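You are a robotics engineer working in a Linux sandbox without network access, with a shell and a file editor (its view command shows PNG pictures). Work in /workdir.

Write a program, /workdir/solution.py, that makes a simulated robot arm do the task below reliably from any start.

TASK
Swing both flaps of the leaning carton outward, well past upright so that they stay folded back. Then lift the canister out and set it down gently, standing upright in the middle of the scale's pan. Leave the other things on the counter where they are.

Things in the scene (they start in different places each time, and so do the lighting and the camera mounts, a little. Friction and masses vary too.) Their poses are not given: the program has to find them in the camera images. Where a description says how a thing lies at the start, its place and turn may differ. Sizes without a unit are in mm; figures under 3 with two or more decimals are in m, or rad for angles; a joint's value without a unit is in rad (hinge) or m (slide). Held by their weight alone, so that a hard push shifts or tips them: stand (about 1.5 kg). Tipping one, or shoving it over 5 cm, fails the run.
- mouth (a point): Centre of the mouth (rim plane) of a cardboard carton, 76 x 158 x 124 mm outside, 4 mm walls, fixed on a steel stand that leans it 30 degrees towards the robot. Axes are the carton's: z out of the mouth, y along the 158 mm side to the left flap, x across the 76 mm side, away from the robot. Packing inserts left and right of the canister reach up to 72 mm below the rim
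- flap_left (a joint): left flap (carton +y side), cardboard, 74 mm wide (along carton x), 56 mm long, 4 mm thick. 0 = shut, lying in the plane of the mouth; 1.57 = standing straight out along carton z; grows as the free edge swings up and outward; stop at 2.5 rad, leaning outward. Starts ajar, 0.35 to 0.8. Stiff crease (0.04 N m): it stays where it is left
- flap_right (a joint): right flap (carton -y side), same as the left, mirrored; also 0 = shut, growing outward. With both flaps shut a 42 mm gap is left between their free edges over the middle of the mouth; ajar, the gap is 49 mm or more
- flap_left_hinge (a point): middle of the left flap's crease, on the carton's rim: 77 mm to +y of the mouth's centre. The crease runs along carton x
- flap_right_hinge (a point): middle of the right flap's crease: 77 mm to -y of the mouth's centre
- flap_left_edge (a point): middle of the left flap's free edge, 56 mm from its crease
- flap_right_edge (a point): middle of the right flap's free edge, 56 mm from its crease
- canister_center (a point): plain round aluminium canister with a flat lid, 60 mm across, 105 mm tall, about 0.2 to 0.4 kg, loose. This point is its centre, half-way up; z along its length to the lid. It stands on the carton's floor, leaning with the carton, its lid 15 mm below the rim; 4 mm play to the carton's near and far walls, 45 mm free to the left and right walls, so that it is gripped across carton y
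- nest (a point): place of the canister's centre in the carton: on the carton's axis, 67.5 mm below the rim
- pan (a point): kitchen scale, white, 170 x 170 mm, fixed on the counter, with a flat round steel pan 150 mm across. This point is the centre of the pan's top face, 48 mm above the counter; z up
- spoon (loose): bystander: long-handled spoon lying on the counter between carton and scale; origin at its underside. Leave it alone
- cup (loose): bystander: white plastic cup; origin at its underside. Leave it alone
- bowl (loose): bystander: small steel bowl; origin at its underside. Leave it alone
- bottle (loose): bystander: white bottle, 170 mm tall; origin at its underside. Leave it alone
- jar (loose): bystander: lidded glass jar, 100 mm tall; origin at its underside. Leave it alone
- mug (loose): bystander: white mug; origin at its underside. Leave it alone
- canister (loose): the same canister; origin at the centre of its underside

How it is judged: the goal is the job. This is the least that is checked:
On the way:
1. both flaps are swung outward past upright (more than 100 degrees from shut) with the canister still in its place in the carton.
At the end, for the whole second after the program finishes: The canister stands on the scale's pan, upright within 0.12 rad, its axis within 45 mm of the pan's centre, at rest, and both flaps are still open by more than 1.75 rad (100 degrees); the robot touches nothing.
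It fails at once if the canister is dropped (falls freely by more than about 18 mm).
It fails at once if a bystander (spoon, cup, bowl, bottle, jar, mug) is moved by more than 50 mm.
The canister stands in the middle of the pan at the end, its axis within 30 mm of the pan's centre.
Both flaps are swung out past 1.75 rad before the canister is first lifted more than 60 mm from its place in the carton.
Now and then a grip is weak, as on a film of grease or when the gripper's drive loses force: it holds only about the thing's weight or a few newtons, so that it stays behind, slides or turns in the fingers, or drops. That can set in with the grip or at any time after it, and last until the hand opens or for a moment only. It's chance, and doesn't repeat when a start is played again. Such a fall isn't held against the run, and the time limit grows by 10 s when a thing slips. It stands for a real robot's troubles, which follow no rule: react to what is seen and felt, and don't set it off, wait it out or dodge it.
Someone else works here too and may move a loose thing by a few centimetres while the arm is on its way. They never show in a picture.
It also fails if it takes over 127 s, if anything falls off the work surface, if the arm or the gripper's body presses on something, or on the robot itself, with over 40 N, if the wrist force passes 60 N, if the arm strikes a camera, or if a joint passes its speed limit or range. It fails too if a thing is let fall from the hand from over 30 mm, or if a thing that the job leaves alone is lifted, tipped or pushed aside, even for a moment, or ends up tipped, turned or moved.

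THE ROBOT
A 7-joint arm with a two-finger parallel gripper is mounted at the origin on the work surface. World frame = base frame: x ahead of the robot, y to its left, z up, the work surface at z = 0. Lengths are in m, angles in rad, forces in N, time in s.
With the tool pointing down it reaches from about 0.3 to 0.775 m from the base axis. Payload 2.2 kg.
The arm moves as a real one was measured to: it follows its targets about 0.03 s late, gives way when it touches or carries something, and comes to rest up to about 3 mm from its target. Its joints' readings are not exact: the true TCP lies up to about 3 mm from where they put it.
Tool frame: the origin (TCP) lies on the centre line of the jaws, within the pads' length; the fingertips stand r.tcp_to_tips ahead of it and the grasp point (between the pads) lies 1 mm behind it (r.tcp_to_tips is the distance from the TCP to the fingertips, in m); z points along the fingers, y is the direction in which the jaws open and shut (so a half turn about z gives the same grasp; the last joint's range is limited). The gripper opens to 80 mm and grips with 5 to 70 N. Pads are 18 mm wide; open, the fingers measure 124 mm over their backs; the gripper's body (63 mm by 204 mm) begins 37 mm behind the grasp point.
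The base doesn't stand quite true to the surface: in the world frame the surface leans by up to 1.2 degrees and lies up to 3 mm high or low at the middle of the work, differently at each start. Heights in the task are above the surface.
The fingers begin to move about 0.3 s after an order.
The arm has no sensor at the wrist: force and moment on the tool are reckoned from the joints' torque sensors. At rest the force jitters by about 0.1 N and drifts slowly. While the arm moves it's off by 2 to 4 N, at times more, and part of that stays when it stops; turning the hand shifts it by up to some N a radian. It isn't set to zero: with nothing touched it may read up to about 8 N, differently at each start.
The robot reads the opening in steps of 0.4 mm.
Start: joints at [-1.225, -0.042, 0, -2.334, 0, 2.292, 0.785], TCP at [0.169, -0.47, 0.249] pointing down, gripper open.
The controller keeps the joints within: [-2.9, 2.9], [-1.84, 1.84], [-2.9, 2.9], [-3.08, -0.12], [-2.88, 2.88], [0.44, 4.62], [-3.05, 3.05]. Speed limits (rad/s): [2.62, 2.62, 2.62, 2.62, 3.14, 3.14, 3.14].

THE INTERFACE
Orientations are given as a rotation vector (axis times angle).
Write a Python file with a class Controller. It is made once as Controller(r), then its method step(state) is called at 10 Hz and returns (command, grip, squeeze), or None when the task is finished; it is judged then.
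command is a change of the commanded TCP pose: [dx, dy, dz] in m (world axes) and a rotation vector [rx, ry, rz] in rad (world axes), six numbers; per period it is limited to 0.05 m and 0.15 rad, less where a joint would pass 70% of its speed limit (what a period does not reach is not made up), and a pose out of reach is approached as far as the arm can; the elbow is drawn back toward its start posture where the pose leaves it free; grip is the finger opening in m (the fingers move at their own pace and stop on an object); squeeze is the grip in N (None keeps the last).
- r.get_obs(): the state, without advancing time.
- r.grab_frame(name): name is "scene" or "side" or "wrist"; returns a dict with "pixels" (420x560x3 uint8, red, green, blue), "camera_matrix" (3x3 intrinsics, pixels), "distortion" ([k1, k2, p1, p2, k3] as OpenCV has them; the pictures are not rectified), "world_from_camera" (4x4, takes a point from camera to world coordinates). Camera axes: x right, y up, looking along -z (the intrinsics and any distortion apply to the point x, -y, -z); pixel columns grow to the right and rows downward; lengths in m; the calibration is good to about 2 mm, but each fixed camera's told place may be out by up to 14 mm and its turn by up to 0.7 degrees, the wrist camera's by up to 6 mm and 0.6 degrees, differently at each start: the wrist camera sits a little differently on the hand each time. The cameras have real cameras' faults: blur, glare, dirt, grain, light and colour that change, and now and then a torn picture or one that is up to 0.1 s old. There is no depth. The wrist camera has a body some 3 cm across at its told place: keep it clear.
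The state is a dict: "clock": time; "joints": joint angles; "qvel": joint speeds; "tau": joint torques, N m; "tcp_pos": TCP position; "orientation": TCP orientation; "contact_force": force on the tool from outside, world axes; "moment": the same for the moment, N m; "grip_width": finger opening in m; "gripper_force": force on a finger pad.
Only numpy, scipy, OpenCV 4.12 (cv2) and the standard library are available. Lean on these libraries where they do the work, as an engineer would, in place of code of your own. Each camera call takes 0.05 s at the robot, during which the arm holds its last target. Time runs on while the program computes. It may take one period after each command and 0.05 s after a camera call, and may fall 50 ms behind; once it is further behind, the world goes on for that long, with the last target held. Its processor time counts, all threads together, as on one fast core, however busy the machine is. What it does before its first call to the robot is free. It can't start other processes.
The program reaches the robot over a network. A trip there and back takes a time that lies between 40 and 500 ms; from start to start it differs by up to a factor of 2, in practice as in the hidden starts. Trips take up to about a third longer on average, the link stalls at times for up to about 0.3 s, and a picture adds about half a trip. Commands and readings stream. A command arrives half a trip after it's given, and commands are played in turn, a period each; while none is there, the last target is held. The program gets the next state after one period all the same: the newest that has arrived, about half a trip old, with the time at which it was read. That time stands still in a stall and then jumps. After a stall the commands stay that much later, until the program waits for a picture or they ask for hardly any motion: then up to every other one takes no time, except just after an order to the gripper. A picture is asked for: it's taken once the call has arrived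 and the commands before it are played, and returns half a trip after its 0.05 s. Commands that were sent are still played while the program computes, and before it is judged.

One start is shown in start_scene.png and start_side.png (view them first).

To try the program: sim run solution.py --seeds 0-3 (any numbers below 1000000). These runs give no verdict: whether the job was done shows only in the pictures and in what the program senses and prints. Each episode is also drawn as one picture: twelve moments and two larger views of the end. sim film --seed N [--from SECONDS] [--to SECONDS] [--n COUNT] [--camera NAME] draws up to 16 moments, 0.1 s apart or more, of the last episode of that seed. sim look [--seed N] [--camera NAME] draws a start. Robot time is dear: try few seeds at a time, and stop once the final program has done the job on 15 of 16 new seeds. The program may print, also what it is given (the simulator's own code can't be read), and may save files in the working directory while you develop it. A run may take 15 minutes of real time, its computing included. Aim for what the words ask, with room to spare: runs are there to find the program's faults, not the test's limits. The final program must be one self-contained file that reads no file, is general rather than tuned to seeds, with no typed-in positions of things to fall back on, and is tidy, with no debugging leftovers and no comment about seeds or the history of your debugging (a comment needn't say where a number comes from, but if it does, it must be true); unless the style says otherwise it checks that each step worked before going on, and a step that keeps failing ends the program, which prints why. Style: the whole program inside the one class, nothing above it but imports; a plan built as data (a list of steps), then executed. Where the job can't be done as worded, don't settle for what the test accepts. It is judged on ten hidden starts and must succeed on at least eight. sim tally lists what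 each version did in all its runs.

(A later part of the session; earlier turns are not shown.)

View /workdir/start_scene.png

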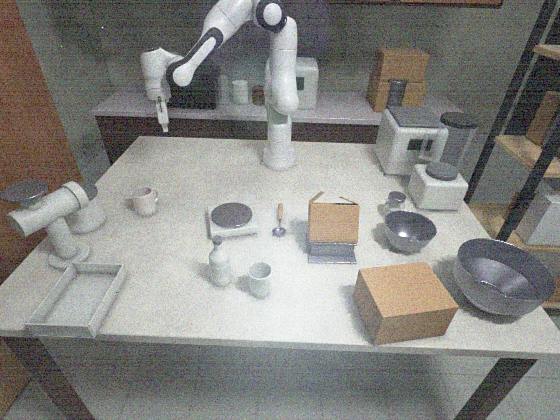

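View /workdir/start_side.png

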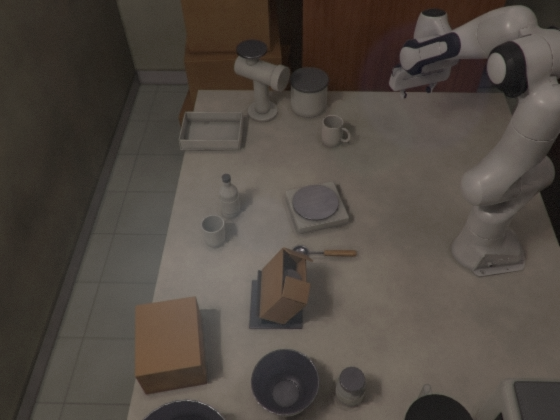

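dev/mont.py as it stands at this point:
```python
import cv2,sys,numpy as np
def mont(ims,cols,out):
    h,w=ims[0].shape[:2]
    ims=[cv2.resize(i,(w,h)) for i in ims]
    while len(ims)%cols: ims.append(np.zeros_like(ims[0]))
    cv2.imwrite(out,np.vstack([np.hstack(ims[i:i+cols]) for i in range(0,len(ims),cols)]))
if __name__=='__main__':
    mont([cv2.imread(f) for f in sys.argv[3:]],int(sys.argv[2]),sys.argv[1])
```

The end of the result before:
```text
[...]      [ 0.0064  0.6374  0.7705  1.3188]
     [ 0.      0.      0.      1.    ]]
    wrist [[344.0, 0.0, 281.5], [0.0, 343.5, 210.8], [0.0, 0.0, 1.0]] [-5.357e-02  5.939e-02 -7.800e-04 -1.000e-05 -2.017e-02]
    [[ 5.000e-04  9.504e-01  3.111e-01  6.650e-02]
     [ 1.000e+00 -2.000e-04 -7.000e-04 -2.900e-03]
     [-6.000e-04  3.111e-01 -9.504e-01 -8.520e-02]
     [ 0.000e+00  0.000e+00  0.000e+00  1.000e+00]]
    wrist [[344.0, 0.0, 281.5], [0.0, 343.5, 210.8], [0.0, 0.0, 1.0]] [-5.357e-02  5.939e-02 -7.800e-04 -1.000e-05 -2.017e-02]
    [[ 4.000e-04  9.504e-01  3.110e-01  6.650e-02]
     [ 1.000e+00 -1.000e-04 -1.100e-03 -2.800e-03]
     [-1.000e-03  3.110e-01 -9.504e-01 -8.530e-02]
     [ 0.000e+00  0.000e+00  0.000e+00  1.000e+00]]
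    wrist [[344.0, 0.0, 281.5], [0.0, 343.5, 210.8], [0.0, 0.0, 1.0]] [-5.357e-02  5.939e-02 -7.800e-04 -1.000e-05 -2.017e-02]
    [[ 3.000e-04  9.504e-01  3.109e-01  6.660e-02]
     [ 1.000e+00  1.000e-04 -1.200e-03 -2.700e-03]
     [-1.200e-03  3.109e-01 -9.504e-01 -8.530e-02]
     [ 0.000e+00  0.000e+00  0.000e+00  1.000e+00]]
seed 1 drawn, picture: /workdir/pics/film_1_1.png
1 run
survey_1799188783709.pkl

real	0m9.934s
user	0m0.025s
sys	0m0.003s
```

```bash
cd /workdir; python3 -c "
import pickle,glob,sys
sys.path.insert(0,'dev')
from mont import mont
F=pickle.load(open(glob.glob('data/survey*')[0],'rb'))
mont([f['pixels'][...,::-1] for f in [F[0],F[1],F[7],F[8]]],2,'dev/a.png')"
```

View /workdir/dev/a.png

View /workdir/pics/film_1_1.png

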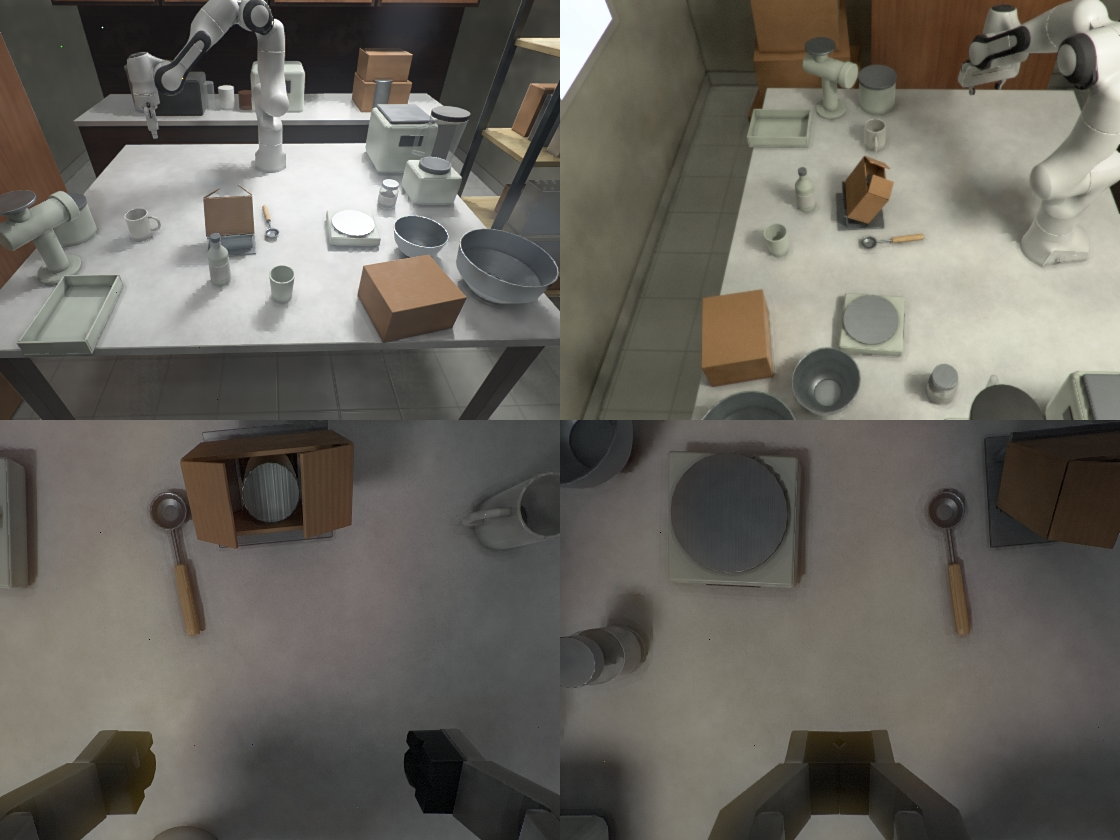

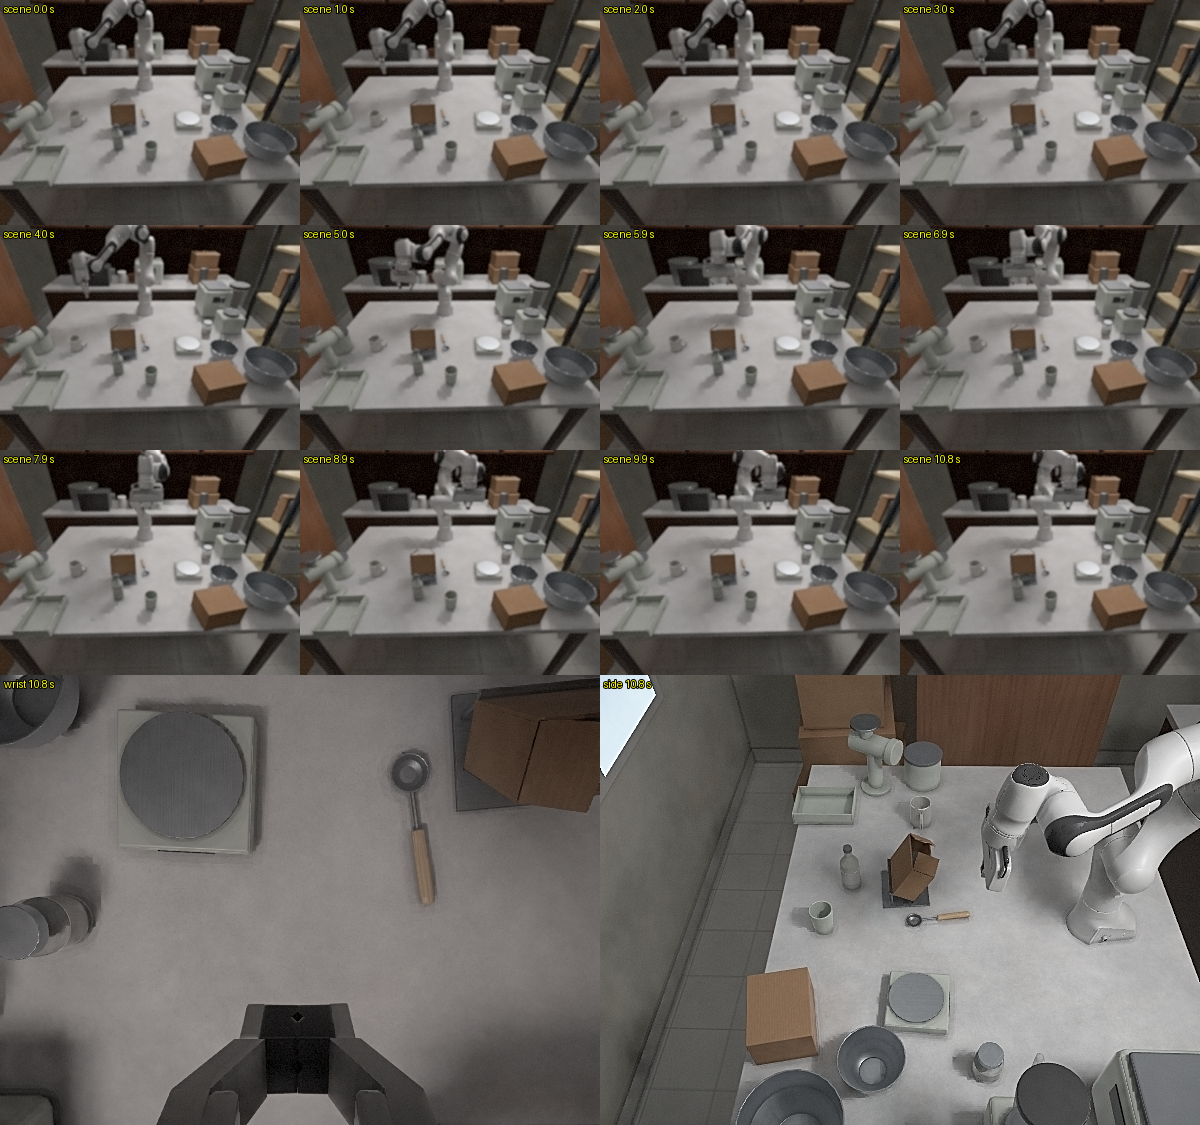

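```bash
cd /workdir; cat > dev/snap.py <<'E'
import pickle,time
class Controller:
    def __init__(s,r):
        pickle.dump({n:r.grab_frame(n) for n in ('scene','side')},open('data/snap_%d.pkl'%(time.time()*1e6),'wb'))
    def step(s,st): return None
E
sim run dev/snap.py --seeds 0-11 | grep -v peaks | tail -5; ls data
cat > dev/t1.py <<'E'
import pickle,glob,sys,cv2,numpy as np
from mont import mont
def proj(f,P):
    T=f['world_from_camera'];c=(P-T[:3,3])@T[:3,:3]*[1,-1,-1];u=c@f['camera_matrix'].T;return (u[...,:2]/u[...,2:]).astype(np.float32)
X,Y=np.meshgrid(np.arange(.25,.8,.0025),np.arange(-.45,.45,.0025),indexing='ij')
P=np.dstack([X,Y,0*X+.048])
o=[];b=[]
for fn in sorted(glob.glob('data/snap*')):
    D=pickle.load(open(fn,'rb'))
    for n,f in D.items():
        im=cv2.undistort(f['pixels'],f['camera_matrix'],np.array(f['distortion']))
        top=cv2.remap(im,proj(f,P),None,1); w=np.median(top.reshape(-1,3),0)
        o.append(np.clip(top/w*170,0,255).astype('u1')[...,::-1])
        L=np.log(cv2.GaussianBlur(im/w,(0,0),1.2)+.03)
        br=(L[...,0]-L[...,2]).astype('f4')
        b.append(cv2.applyColorMap(np.clip(cv2.remap(br,proj(f,P),None,1)*255,0,255).astype('u1'),cv2.COLORMAP_JET))
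mont(o,4,'dev/a.png');mont(b,4,'dev/b.png')
E
python3 dev/t1.py
```

View /workdir/dev/a.png

View /workdir/dev/b.png

```text
seed 8: ran (2.85 s)
seed 9: ran (2.91 s)
seed 10: ran (2.22 s)
seed 11: ran (2.59 s)
12 run
snap_1799215304201725.pkl
snap_1799215305155518.pkl
snap_1799215305196314.pkl
snap_1799215305749518.pkl
snap_1799215306650941.pkl
snap_1799215307858921.pkl
snap_1799215307887780.pkl
snap_1799215308833563.pkl
snap_1799215309840920.pkl
snap_1799215310657443.pkl
snap_1799215310927172.pkl
snap_1799215311632269.pkl
survey_1799188783709.pkl
```

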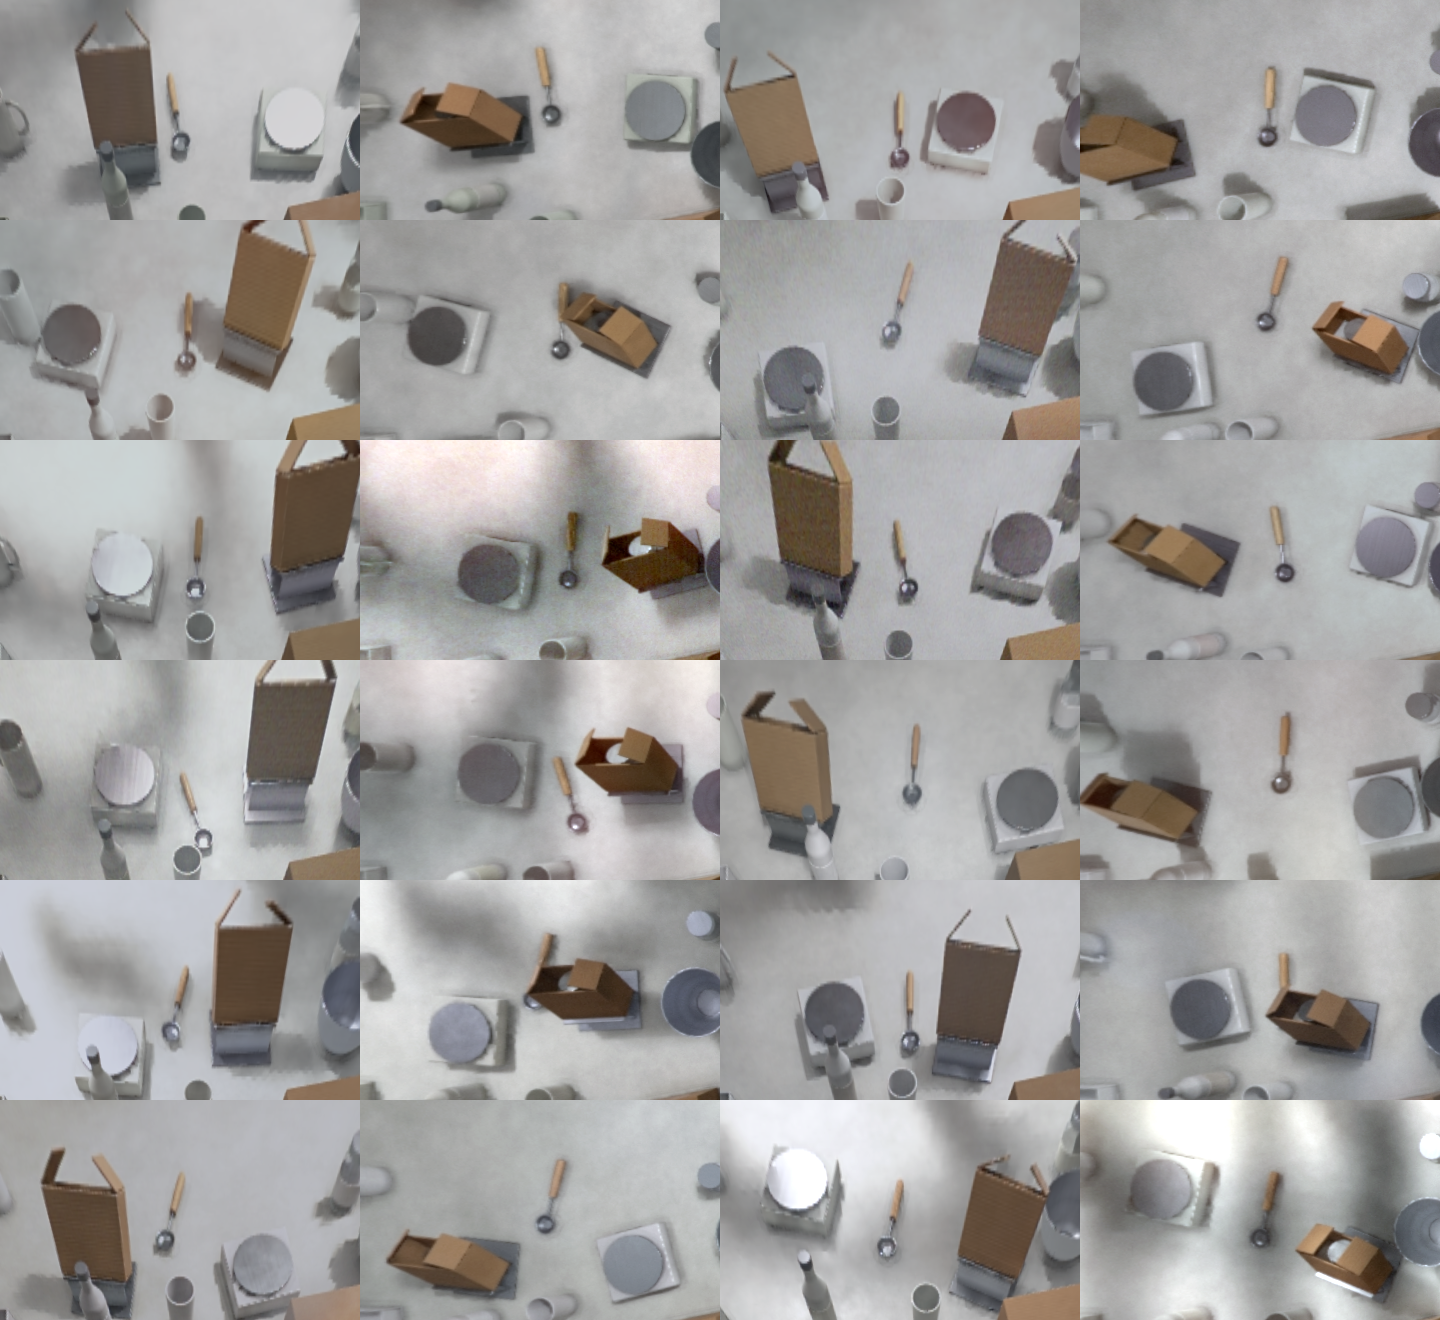

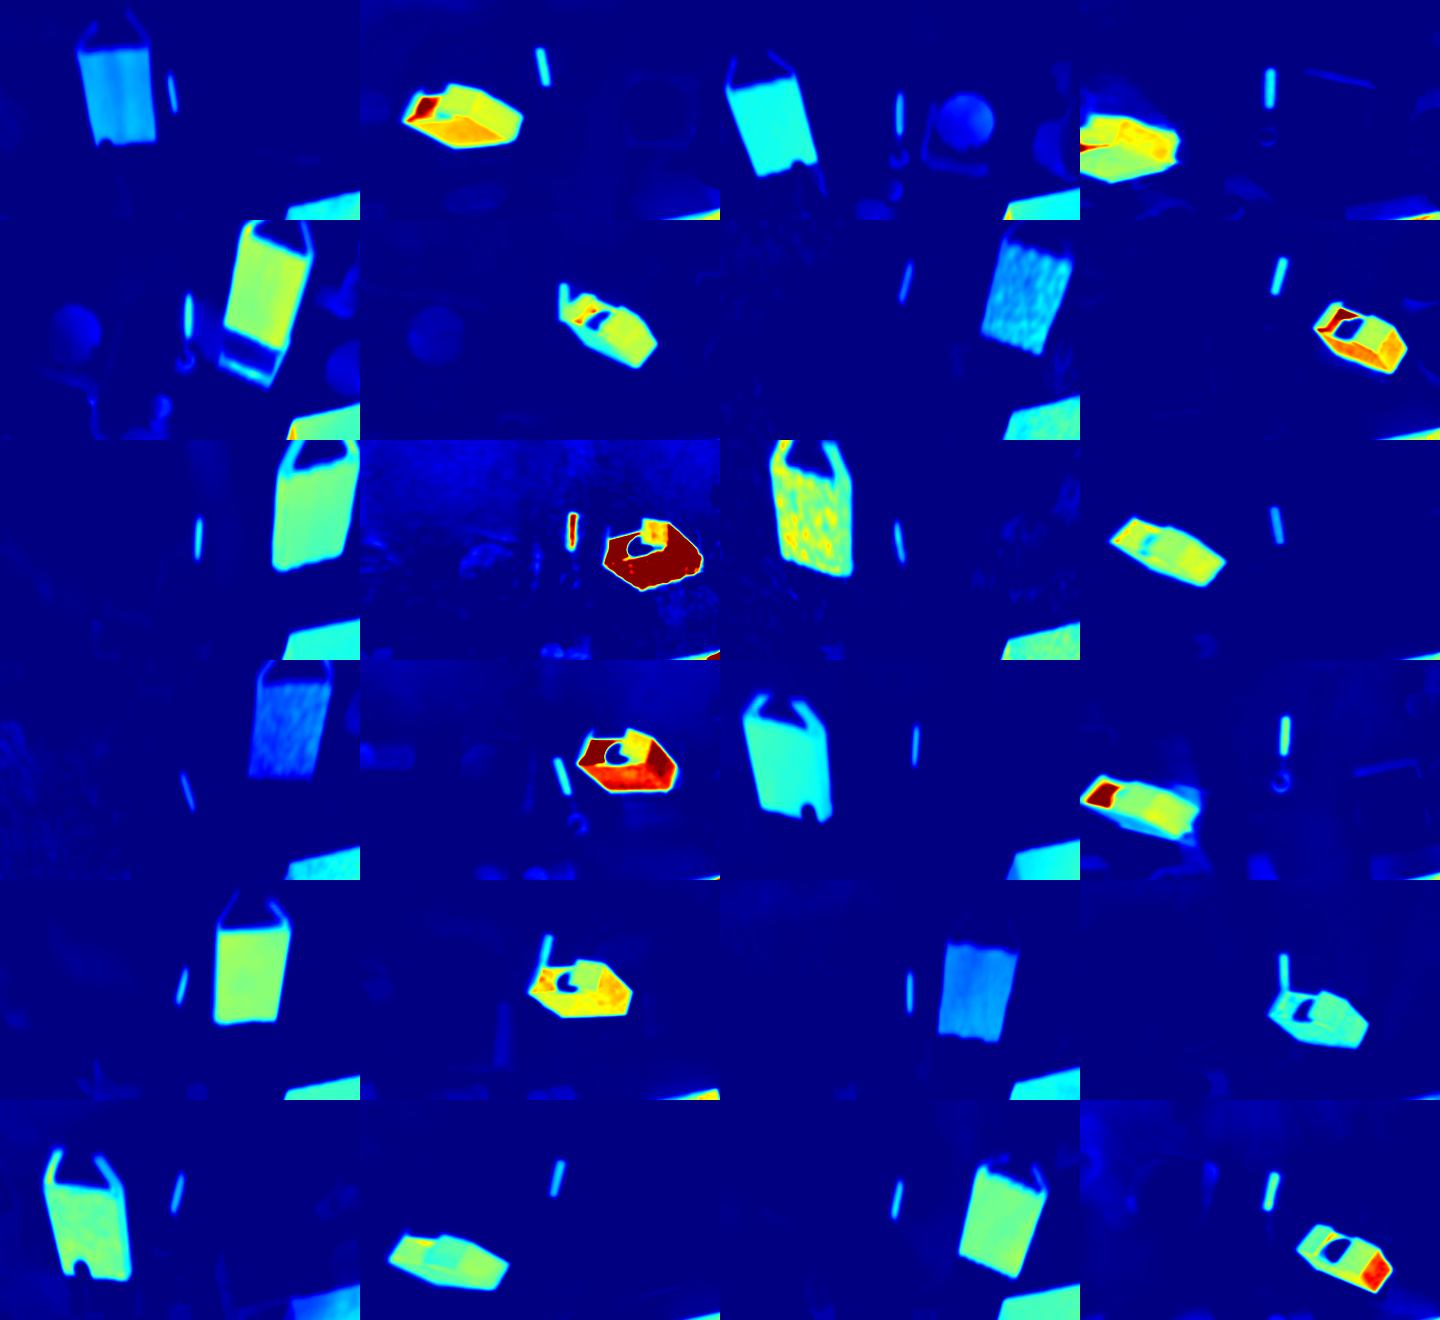

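```bash
cd /workdir; cat > dev/p0_head.py <<'E'
import itertools
from types import SimpleNamespace

import cv2
import numpy as np
from scipy import ndimage, optimize
from scipy.spatial.transform import Rotation


class Controller:
    """Opens a leaning carton and stands the canister from it on a scale.

    The plan is a list of steps. Each step is a generator that yields one
    command per period and raises Failed if it finds that it did not work.
    Things are found by fitting models of their known shapes to the pictures.
    """

    # The things, in m and rad.
    CARTON = np.array([0.076, 0.158, 0.124])
    WALL = 0.004
    LEAN = np.radians(30)
    HINGE_Y, FLAP_WIDTH, FLAP_LENGTH = 0.077, 0.074, 0.056
    FLAP_AJAR, FLAP_STOP = 0.575, 2.5
    CAN_RADIUS, CAN_HEIGHT, LID_DEPTH = 0.030, 0.105, 0.015
    PAN_RADIUS, PAN_HEIGHT = 0.075, 0.048

    # The robot.
    PERIOD = 0.1
    REACH = (0.3, 0.775)
    OPEN = 0.08
    DOWN = Rotation.from_euler("x", np.pi)
    UP = np.array([0.0, 0.0, 1.0])

E
cat > dev/p3_coarse.py <<'E'
    # -------------------------------------------------------------- pictures

    def look(self, camera):
        """Takes a picture, undistorts it and balances it on the counter's colour."""
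        frame = self.r.grab_frame(camera)
        matrix = np.asarray(frame["camera_matrix"], float)
        pose = np.asarray(frame["world_from_camera"], float)
        view = SimpleNamespace(camera=camera, matrix=matrix, eye=pose[:3, 3],
                               axes=pose[:3, :3] * [1, -1, -1])
        maps = cv2.initUndistortRectifyMap(matrix, np.asarray(frame["distortion"], float), None,
                                           matrix, frame["pixels"].shape[1::-1], cv2.CV_32FC1)
        image = cv2.remap(frame["pixels"].astype(np.float32), *maps, cv2.INTER_LINEAR,
                          borderMode=cv2.BORDER_REPLICATE)
        counter = self.project(view, self.grid(0.01, [0.0]).reshape(-1, 3))
        white = np.median(self.sample(image, counter[self.inside(image, counter)]), axis=0)
        view.image = image / np.maximum(white, 1)
        view.log = np.log(cv2.GaussianBlur(view.image, (0, 0), 1.0) + 0.06)
        view.brown = cv2.GaussianBlur(view.log[..., 0] - view.log[..., 2], (0, 0), 1.0)
        return view

    @staticmethod
    def project(view, points):
        rays = (points - view.eye) @ (view.axes @ view.matrix.T)
        return rays[..., :2] / np.maximum(rays[..., 2:], 1e-3)

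    @staticmethod
    def inside(image, pixels, margin=3):
        return np.all((pixels >= margin) & (pixels < np.array(image.shape[1::-1]) - margin), -1)

    @staticmethod
    def sample(image, pixels):
        """The image's values at pixels, an array of (column, row) of any shape."""
        where = [pixels[..., 1], pixels[..., 0]]
        planes = [ndimage.map_coordinates(plane, where, order=1, mode="nearest")
                  for plane in np.moveaxis(np.atleast_3d(image), 2, 0)]
        return np.stack(planes, -1) if image.ndim == 3 else planes[0]

    def grid(self, pitch, heights):
        """Points over the counter ahead of the robot, indexed by x, y and height."""
        return np.stack(np.meshgrid(np.arange(0.2, 0.85, pitch), np.arange(-0.55, 0.55, pitch),
                                    heights, indexing="ij"), -1)

    def in_reach(self, points):
        radius = np.linalg.norm(points[..., :2], axis=-1)
        return (radius > self.REACH[0]) & (radius < self.REACH[1])

    # ------------------------------------------------------------ the carton
    # A carton is the array: mouth x, y, z, yaw, lean, roll, left flap, right flap.

    @staticmethod
    def carton_axes(carton):
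        return Rotation.from_euler("ZYX", carton[3:6] * [1, -1, 1])

    def carton_boxes(self, carton):
        """The body and the two flaps, each as its centre and its three half edges."""
        boxes = [([0, 0, -self.CARTON[2] / 2], np.diag(self.CARTON / 2))]
        for side, angle in zip((1, -1), carton[6:]):
            along = np.array([0, -side * np.cos(angle), np.sin(angle)]) * self.FLAP_LENGTH / 2
            across = np.array([0, side * np.sin(angle), np.cos(angle)]) * self.WALL / 2
            boxes.append((along + [0, side * self.HINGE_Y, 0],
                          np.array([[self.FLAP_WIDTH / 2, 0, 0], along, across])))
        turn = self.carton_axes(carton).as_matrix().T
        return [(carton[:3] + centre @ turn, halves @ turn) for centre, halves in boxes]

    def find_carton(self, views):
        """Rough carton: the largest volume in reach that is brown to all cameras."""
        voxels = self.grid(0.015, np.arange(0.03, 0.27, 0.015))
        brown = [np.clip(self.sample(v.brown, self.project(v, voxels)), 0, 0.4) for v in views]
        mass = ndimage.gaussian_filter(np.prod(brown, 0) * self.in_reach(voxels), 2.5,
                                       mode="constant")
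        centre = voxels.reshape(-1, 3)[np.argmax(mass)]
        carton = np.r_[centre, 0, self.LEAN, 0, self.FLAP_AJAR, self.FLAP_AJAR]
        carton[:3] += self.carton_axes(carton).apply([0, 0, self.CARTON[2] / 2])
        return self.match_outline(views, carton)

    def match_outline(self, views, carton):
        """Shifts and yaws the carton until its outline covers the brown in the views."""
        signs = np.array(list(itertools.product((-1, 1), repeat=3)))

        def outline(view, boxes):
            mask = np.zeros(view.brown.shape, np.uint8)
            for centre, halves in boxes:
                corners = (self.project(view, centre + signs @ halves) * 16).astype(np.int32)
                cv2.fillConvexPoly(mask, cv2.convexHull(corners), 255, shift=4)
            return mask

        def moved(change):
            return carton + np.r_[change * [0.01, 0.01, 0.01, 0.1], np.zeros(4)]

        def mismatch(change):
            boxes = self.carton_boxes(moved(change))
            return sum(cv2.countNonZero(outline(view, boxes) ^ mask) / area
                       for view, mask, area in targets)

        targets = []
        for view in views:
            expected = view.brown[outline(view, self.carton_boxes(carton)) > 0]
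            if expected.size < 100 or np.percentile(expected, 70) < 0.08:
                raise self.Failed(f"no carton in the {view.camera} picture")
            level = min(0.5 * np.percentile(expected, 70), 0.35)
            targets.append((view, np.uint8(view.brown > level) * 255, expected.size))
        best = np.zeros(4)
        for size in (2.0, -1.0):
            simplex = best + np.vstack([np.zeros(4), size * np.eye(4)])
            best = optimize.minimize(mismatch, best, method="Nelder-Mead", options=dict(
                initial_simplex=simplex, xatol=0.05, fatol=0.01, maxfev=200)).x
        return moved(best)

    # --------------------------------------------------------------- the pan

    def find_pans(self, views, pitch=0.003):
        """Centres of circles of the pan's size at the pan's height, likeliest first."""
        plane = self.grid(pitch, [self.PAN_HEIGHT])[:, :, 0]
        span = np.arange(-30, 31) * pitch
        spoke = span[None, :] + 1j * span[:, None]
        ring = np.exp(-0.5 * ((abs(spoke) - self.PAN_RADIUS) / pitch) ** 2)
        ring = ring / ring.sum() * np.exp(2j * np.angle(spoke))
        score = self.in_reach(plane) * 1.0
        for view in views:
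            pixels = self.project(view, plane)
            top = self.sample(view.log, pixels)
            slope = cv2.Sobel(top, -1, 1, 0) + 1j * cv2.Sobel(top, -1, 0, 1)
            edge = np.mean(slope ** 2, -1) * self.inside(view.log, pixels)
            edge /= abs(edge) + 0.01
            match = cv2.filter2D(edge.real, -1, ring.real) + cv2.filter2D(edge.imag, -1, ring.imag)
            # The cameras may disagree on the place by their calibration errors.
            score *= ndimage.gaussian_filter(np.maximum(match, 0) ** 3, 0.012 / pitch)
        peaks = (score == ndimage.maximum_filter(score, 25)) & (score > 0)
        self.dbg = np.sort(score[peaks])[::-1][:3]
        return plane[peaks][np.argsort(-score[peaks])]

E
cat > dev/off.py <<'E'
import pickle,glob,sys,cv2,numpy as np,time
from mont import mont
cv2.setNumThreads(1)
np.set_printoptions(precision=4,suppress=True,linewidth=180)
src=''.join(open(f).read() for f in sorted(glob.glob('/workdir/dev/p[0-9]*.py')))
exec(compile(src,'/workdir/solution.py','exec'))
open('/workdir/solution.py','w').write(src.rstrip()+'\n')
class R:
    tcp_to_tips=.008
    def grab_frame(s,n): return s.f
c=Controller.__new__(Controller); c.r=R()
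def V(f,n=None):
    c.r.f=f; return c.look(n or f['name'])
def show(v): return np.ascontiguousarray(np.clip(v.image**.7*170,0,255).astype('u1')[...,::-1])
E
cat > dev/t2.py <<'E'
from off import *
for fn in sorted(glob.glob('data/snap*')):
    D=pickle.load(open(fn,'rb')); t=time.process_time()
    vs=[V(f,n) for n,f in D.items()];t1=time.process_time()
    k=c.find_carton(vs);t2=time.process_time(); p=c.find_pans(vs)
    print(k[:4],p[0],c.dbg/c.dbg[0],np.diff([t,t1,t2,time.process_time()]))
E
OMP_NUM_THREADS=1 python3 dev/t2.py
```

```text
[ 0.5185 -0.1463  0.1405  0.0768] [0.536 0.287 0.048] [1.     0.2263 0.0123] [0.0166 0.0308 0.0489]
[ 0.5892 -0.3055  0.1456  0.2805] [0.545 0.164 0.048] [1.     0.0663 0.0068] [0.0184 0.0231 0.0449]
[ 0.4938  0.2133  0.1574 -0.3945] [ 0.539 -0.265  0.048] [1.     0.0087 0.0049] [0.0124 0.0277 0.0419]
[ 0.5157  0.298   0.167  -0.3717] [ 0.647 -0.253  0.048] [1.     0.0892 0.0371] [0.0118 0.0275 0.0431]
[0.5099 0.3028 0.1657 0.2117] [ 0.572 -0.136  0.048] [1.     0.0284 0.0244] [0.0127 0.0255 0.0395]
[ 0.4958 -0.1863  0.1494 -0.3303] [0.512 0.308 0.048] [1.     0.0226 0.0059] [0.0103 0.0313 0.0407]
[ 0.4795  0.2526  0.1567 -0.0323] [ 0.536 -0.133  0.048] [1.     0.0294 0.0199] [0.0108 0.0261 0.0454]
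[ 0.5809 -0.2379  0.1598 -0.1992] [0.608 0.314 0.048] [1.     0.0836 0.0034] [0.0134 0.027  0.0412]
[ 0.5073  0.1544  0.1369 -0.0323] [0.542 0.431 0.048] [1.     0.9805 0.1789] [0.0106 0.0249 0.0397]
[ 0.5674  0.1858  0.1466 -0.2176] [ 0.578 -0.157  0.048] [1.     0.0169 0.0124] [0.0112 0.0269 0.0399]
[ 0.6175 -0.195   0.1474 -0.1142] [0.659 0.218 0.048] [1.     0.0118 0.0065] [0.0106 0.0251 0.0415]
[ 0.6078  0.2496  0.1537 -0.3727] [ 0.461 -0.25   0.048] [1.     0.4514 0.1314] [0.0114 0.0274 0.0412]
```

```bash
cd /workdir; python3 - <<'E'
s=open('dev/p3_coarse.py').read()
s=s.replace("""        score = self.in_reach(plane) * 1.0
""","""        disc = (abs(spoke) < 0.8 * self.PAN_RADIUS) * 1.0
        score = self.in_reach(plane) * 1.0
""").replace("""            # The cameras may disagree""","""            # Unlike a bowl, the pan is plain inside.
            shade = cv2.GaussianBlur(top.mean(-1), (0, 0), 1.5)
            match *= np.exp(-15 * cv2.filter2D(np.hypot(*np.gradient(shade)), -1, disc / disc.sum()))
            # The cameras may disagree""")
open('dev/p3_coarse.py','w').write(s)
E
OMP_NUM_THREADS=1 python3 dev/t2.py
cat > dev/p2_motion.py <<'E'
    # ---------------------------------------------------------------- motion

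    def command(self, position, rotation):
        change = np.r_[position - self.position, (rotation * self.rotation.inv()).as_rotvec()]
        self.position, self.rotation = np.array(position), rotation
        return change

    def wait(self, seconds):
        for _ in range(round(seconds / self.PERIOD)):
            yield np.zeros(6)

    def move(self, path, rotation=None, speed=0.25, turn_speed=0.8):
        """Moves to a point, or through a list of them, starting and stopping softly."""
        path = np.vstack([self.position, path])
        start = self.rotation
        turn = np.zeros(3) if rotation is None else (rotation * start.inv()).as_rotvec()
        along = np.r_[0, np.cumsum(np.linalg.norm(np.diff(path, axis=0), axis=1) + 1e-9)]
        seconds = max(along[-1] / speed, np.linalg.norm(turn) / turn_speed, 0.4)
        phases = np.linspace(0, np.pi, int(np.ceil(seconds / self.PERIOD)) + 1)[1:]
        for share in (1 - np.cos(phases)) / 2:
            point = np.array([np.interp(share * along[-1], along, axis) for axis in path.T])
            yield self.command(point, Rotation.from_rotvec(share * turn) * start)

    def settle(self):
        """Waits for the arm to come to rest, then takes out what it fell short by."""
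        for _ in range(4):
            begun = self.state["clock"]
            while self.state["clock"] < begun + 0.6:
                yield np.zeros(6)
            while self.state["clock"] < begun + 1.5:
                before = self.state
                yield np.zeros(6)
                if (self.state["clock"] > before["clock"] and
                        np.linalg.norm(self.state["tcp_pos"] - before["tcp_pos"]) < 0.0005):
                    break
            position, rotation = self.position, self.rotation
            self.position, self.rotation = self.hand()
            short = np.linalg.norm(position - self.position)
            askew = (rotation * self.rotation.inv()).magnitude()
            if short < 0.005 and askew < 0.03:
                yield self.command(position, rotation)
                return
            yield from self.move(position, rotation)
        raise self.Failed("the arm does not reach its target")

    def hand(self):
        return np.array(self.state["tcp_pos"]), Rotation.from_rotvec(self.state["orientation"])

E
cat dev/p0_head.py dev/p2_motion.py dev/p3_coarse.py > dev/collect.py; cat >> dev/collect.py <<'E'
    def __init__(s,r):
        import pickle,time
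        s.fr=[]
        class W:
            def grab_frame(w,n):
                f=r.grab_frame(n);f['name']=n;f['st']=r.get_obs();s.fr.append(f);return f
        s.r=W(); s.state=r.get_obs(); s.position,s.rotation=s.hand(); s.it=s.run()
    def step(s,st):
        s.state=st;c=next(s.it,None)
        return None if c is None else (c,.08,20)
    def run(s):
        import pickle,time
        vs=[s.look('scene'),s.look('side')];k=s.find_carton(vs);p=s.find_pans(vs)[0]
        yield from s.move([s.position+[0,0,.05],p+[0,0,.25]],s.DOWN); yield from s.wait(.3); s.look('wrist')
        A=s.carton_axes(k)
        for tw in (-.8,.3,1.57):
            yield from s.move(k[:3]+A.apply([0,0,.14]),A*Rotation.from_euler('z',tw)*s.DOWN); yield from s.wait(.3); s.look('wrist')
            print(s.state['joints'].round(2))
        pickle.dump(s.fr,open('data/col_%d.pkl'%(time.time()*1e6),'wb'))
E
sim run dev/collect.py --seeds 2-7
cat > dev/t3.py <<'E'
from off import *
o=[]
for fn in sorted(glob.glob('data/col*')):
    o+=[f['pixels'][...,::-1] for f in pickle.load(open(fn,'rb'))[2:]]
mont(o[:12],4,'dev/a.png');mont(o[12:],4,'dev/b.png')
E
python3 dev/t3.py
```

View /workdir/dev/a.png

View /workdir/dev/b.png

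```text
[ 0.5185 -0.1463  0.1405  0.0768] [0.533 0.287 0.048] [1.     0.024  0.0029] [0.017  0.0271 0.0548]
[ 0.5892 -0.3055  0.1456  0.2805] [0.545 0.164 0.048] [1.     0.0096 0.002 ] [0.0138 0.0236 0.0522]
[ 0.4938  0.2133  0.1574 -0.3945] [ 0.539 -0.265  0.048] [1.     0.0021 0.0018] [0.0114 0.0294 0.0543]
[ 0.5157  0.298   0.167  -0.3717] [ 0.647 -0.253  0.048] [1.     0.0281 0.0139] [0.0124 0.027  0.0523]
[0.5099 0.3028 0.1657 0.2117] [ 0.572 -0.136  0.048] [1.     0.0075 0.0044] [0.0107 0.0251 0.0521]
[ 0.4958 -0.1863  0.1494 -0.3303] [0.512 0.308 0.048] [1.     0.0042 0.0023] [0.0106 0.0316 0.0538]
[ 0.4795  0.2526  0.1567 -0.0323] [ 0.536 -0.133  0.048] [1.     0.0103 0.0058] [0.0121 0.0279 0.0533]
[ 0.5809 -0.2379  0.1598 -0.1992] [0.608 0.314 0.048] [1.     0.013  0.0024] [0.0116 0.0279 0.0529]
[ 0.5073  0.1544  0.1369 -0.0323] [ 0.65  -0.187  0.048] [1.     0.4559 0.1019] [0.0124 0.0259 0.0542]
[ 0.5674  0.1858  0.1466 -0.2176] [ 0.578 -0.157  0.048] [1.     0.0064 0.0022] [0.0119 0.0275 0.0531]
[ 0.6175 -0.195   0.1474 -0.1142] [0.659 0.218 0.048] [1.     0.0031 0.0026] [0.013  0.027  0.0533]
[ 0.6078  0.2496  0.1537 -0.3727] [ 0.461 -0.25   0.048] [1.     0.2602 0.0959] [0.0113 0.0269 0.0527]
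seed 2: ran (12.42 s, 0.12 s of it while the program computed)
  peaks (forces smoothed over 0.04 s; joint_speed as a share of its limit): {'wrist_N': 5.22, 'joint_speed': 0.66}
  printed:
    [-0.48 -0.44  1.08 -2.56 -0.1   2.64  2.68]
    [-0.1  -0.27  0.68 -2.54 -0.51  2.58  1.88]
    [ 0.25 -0.22  0.34 -2.53 -0.65  2.53  0.7 ]
seed 3: ran (13.54 s, 0.1 s of it while the program computed)
  peaks (forces smoothed over 0.04 s; joint_speed as a share of its limit): {'wrist_N': 3.38, 'joint_speed': 0.39}
  printed:
    [-0.5   0.15 -0.12 -2.13  0.73  2.5   0.14]
    [-0.66  0.15  0.05 -2.13  0.71  2.51 -0.94]
    [-0.76  0.15  0.15 -2.13  0.68  2.51 -2.19]
seed 4: ran (12.99 s, 0.11 s of it while the program computed)
  peaks (forces smoothed over 0.04 s; joint_speed as a share of its limit): {'wrist_N': 3.74, 'joint_speed': 0.49}
  printed:
    [-0.21 -0.25  0.81 -2.56 -0.09  2.87  2.08]
    [ 0.15 -0.18  0.42 -2.55 -0.39  2.86  1.22]
    [ 0.41 -0.17  0.15 -2.54 -0.5   2.83  0.02]
seed 5: ran (15.65 s, 0.12 s of it while the program computed)
  peaks (forces smoothed over 0.04 s; joint_speed as a share of its limit): {'wrist_N': 2.98, 'joint_speed': 0.35}
  printed:
    [-0.26 -0.36 -0.06 -2.8  -0.06  2.94  1.59]
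    [-0.14 -0.34 -0.28 -2.8  -0.27  2.99  0.7 ]
    [-0.03 -0.35 -0.42 -2.79 -0.43  2.97 -0.44]
seed 6: ran (12.74 s, 0.11 s of it while the program computed)
  peaks (forces smoothed over 0.04 s; joint_speed as a share of its limit): {'wrist_N': 4.02, 'joint_speed': 0.56}
  printed:
    [-0.29 -0.44  0.94 -2.67  0.08  2.81  2.22]
    [ 0.04 -0.32  0.55 -2.66 -0.41  2.79  1.48]
    [ 0.33 -0.28  0.24 -2.64 -0.61  2.74  0.38]
seed 7: ran (15.4 s, 0.09 s of it while the program computed)
  peaks (forces smoothed over 0.04 s; joint_speed as a share of its limit): {'wrist_N': 3.01, 'joint_speed': 0.39}
  printed:
    [-0.18 -0.08 -0.2  -2.47  0.31  2.89  1.1 ]
    [-0.19 -0.07 -0.2  -2.47  0.36  2.9  -0.03]
    [-0.2  -0.07 -0.2  -2.47  0.36  2.9  -1.27]
seed 2 drawn, picture: /workdir/pics/film_19_2.png
seed 3 drawn, picture: /workdir/pics/film_19_3.png
seed 4 drawn, picture: /workdir/pics/film_19_4.png
seed 5 drawn, picture: /workdir/pics/film_19_5.png
seed 6 drawn, picture: /workdir/pics/film_19_6.png
seed 7 drawn, picture: /workdir/pics/film_19_7.png
6 run
```

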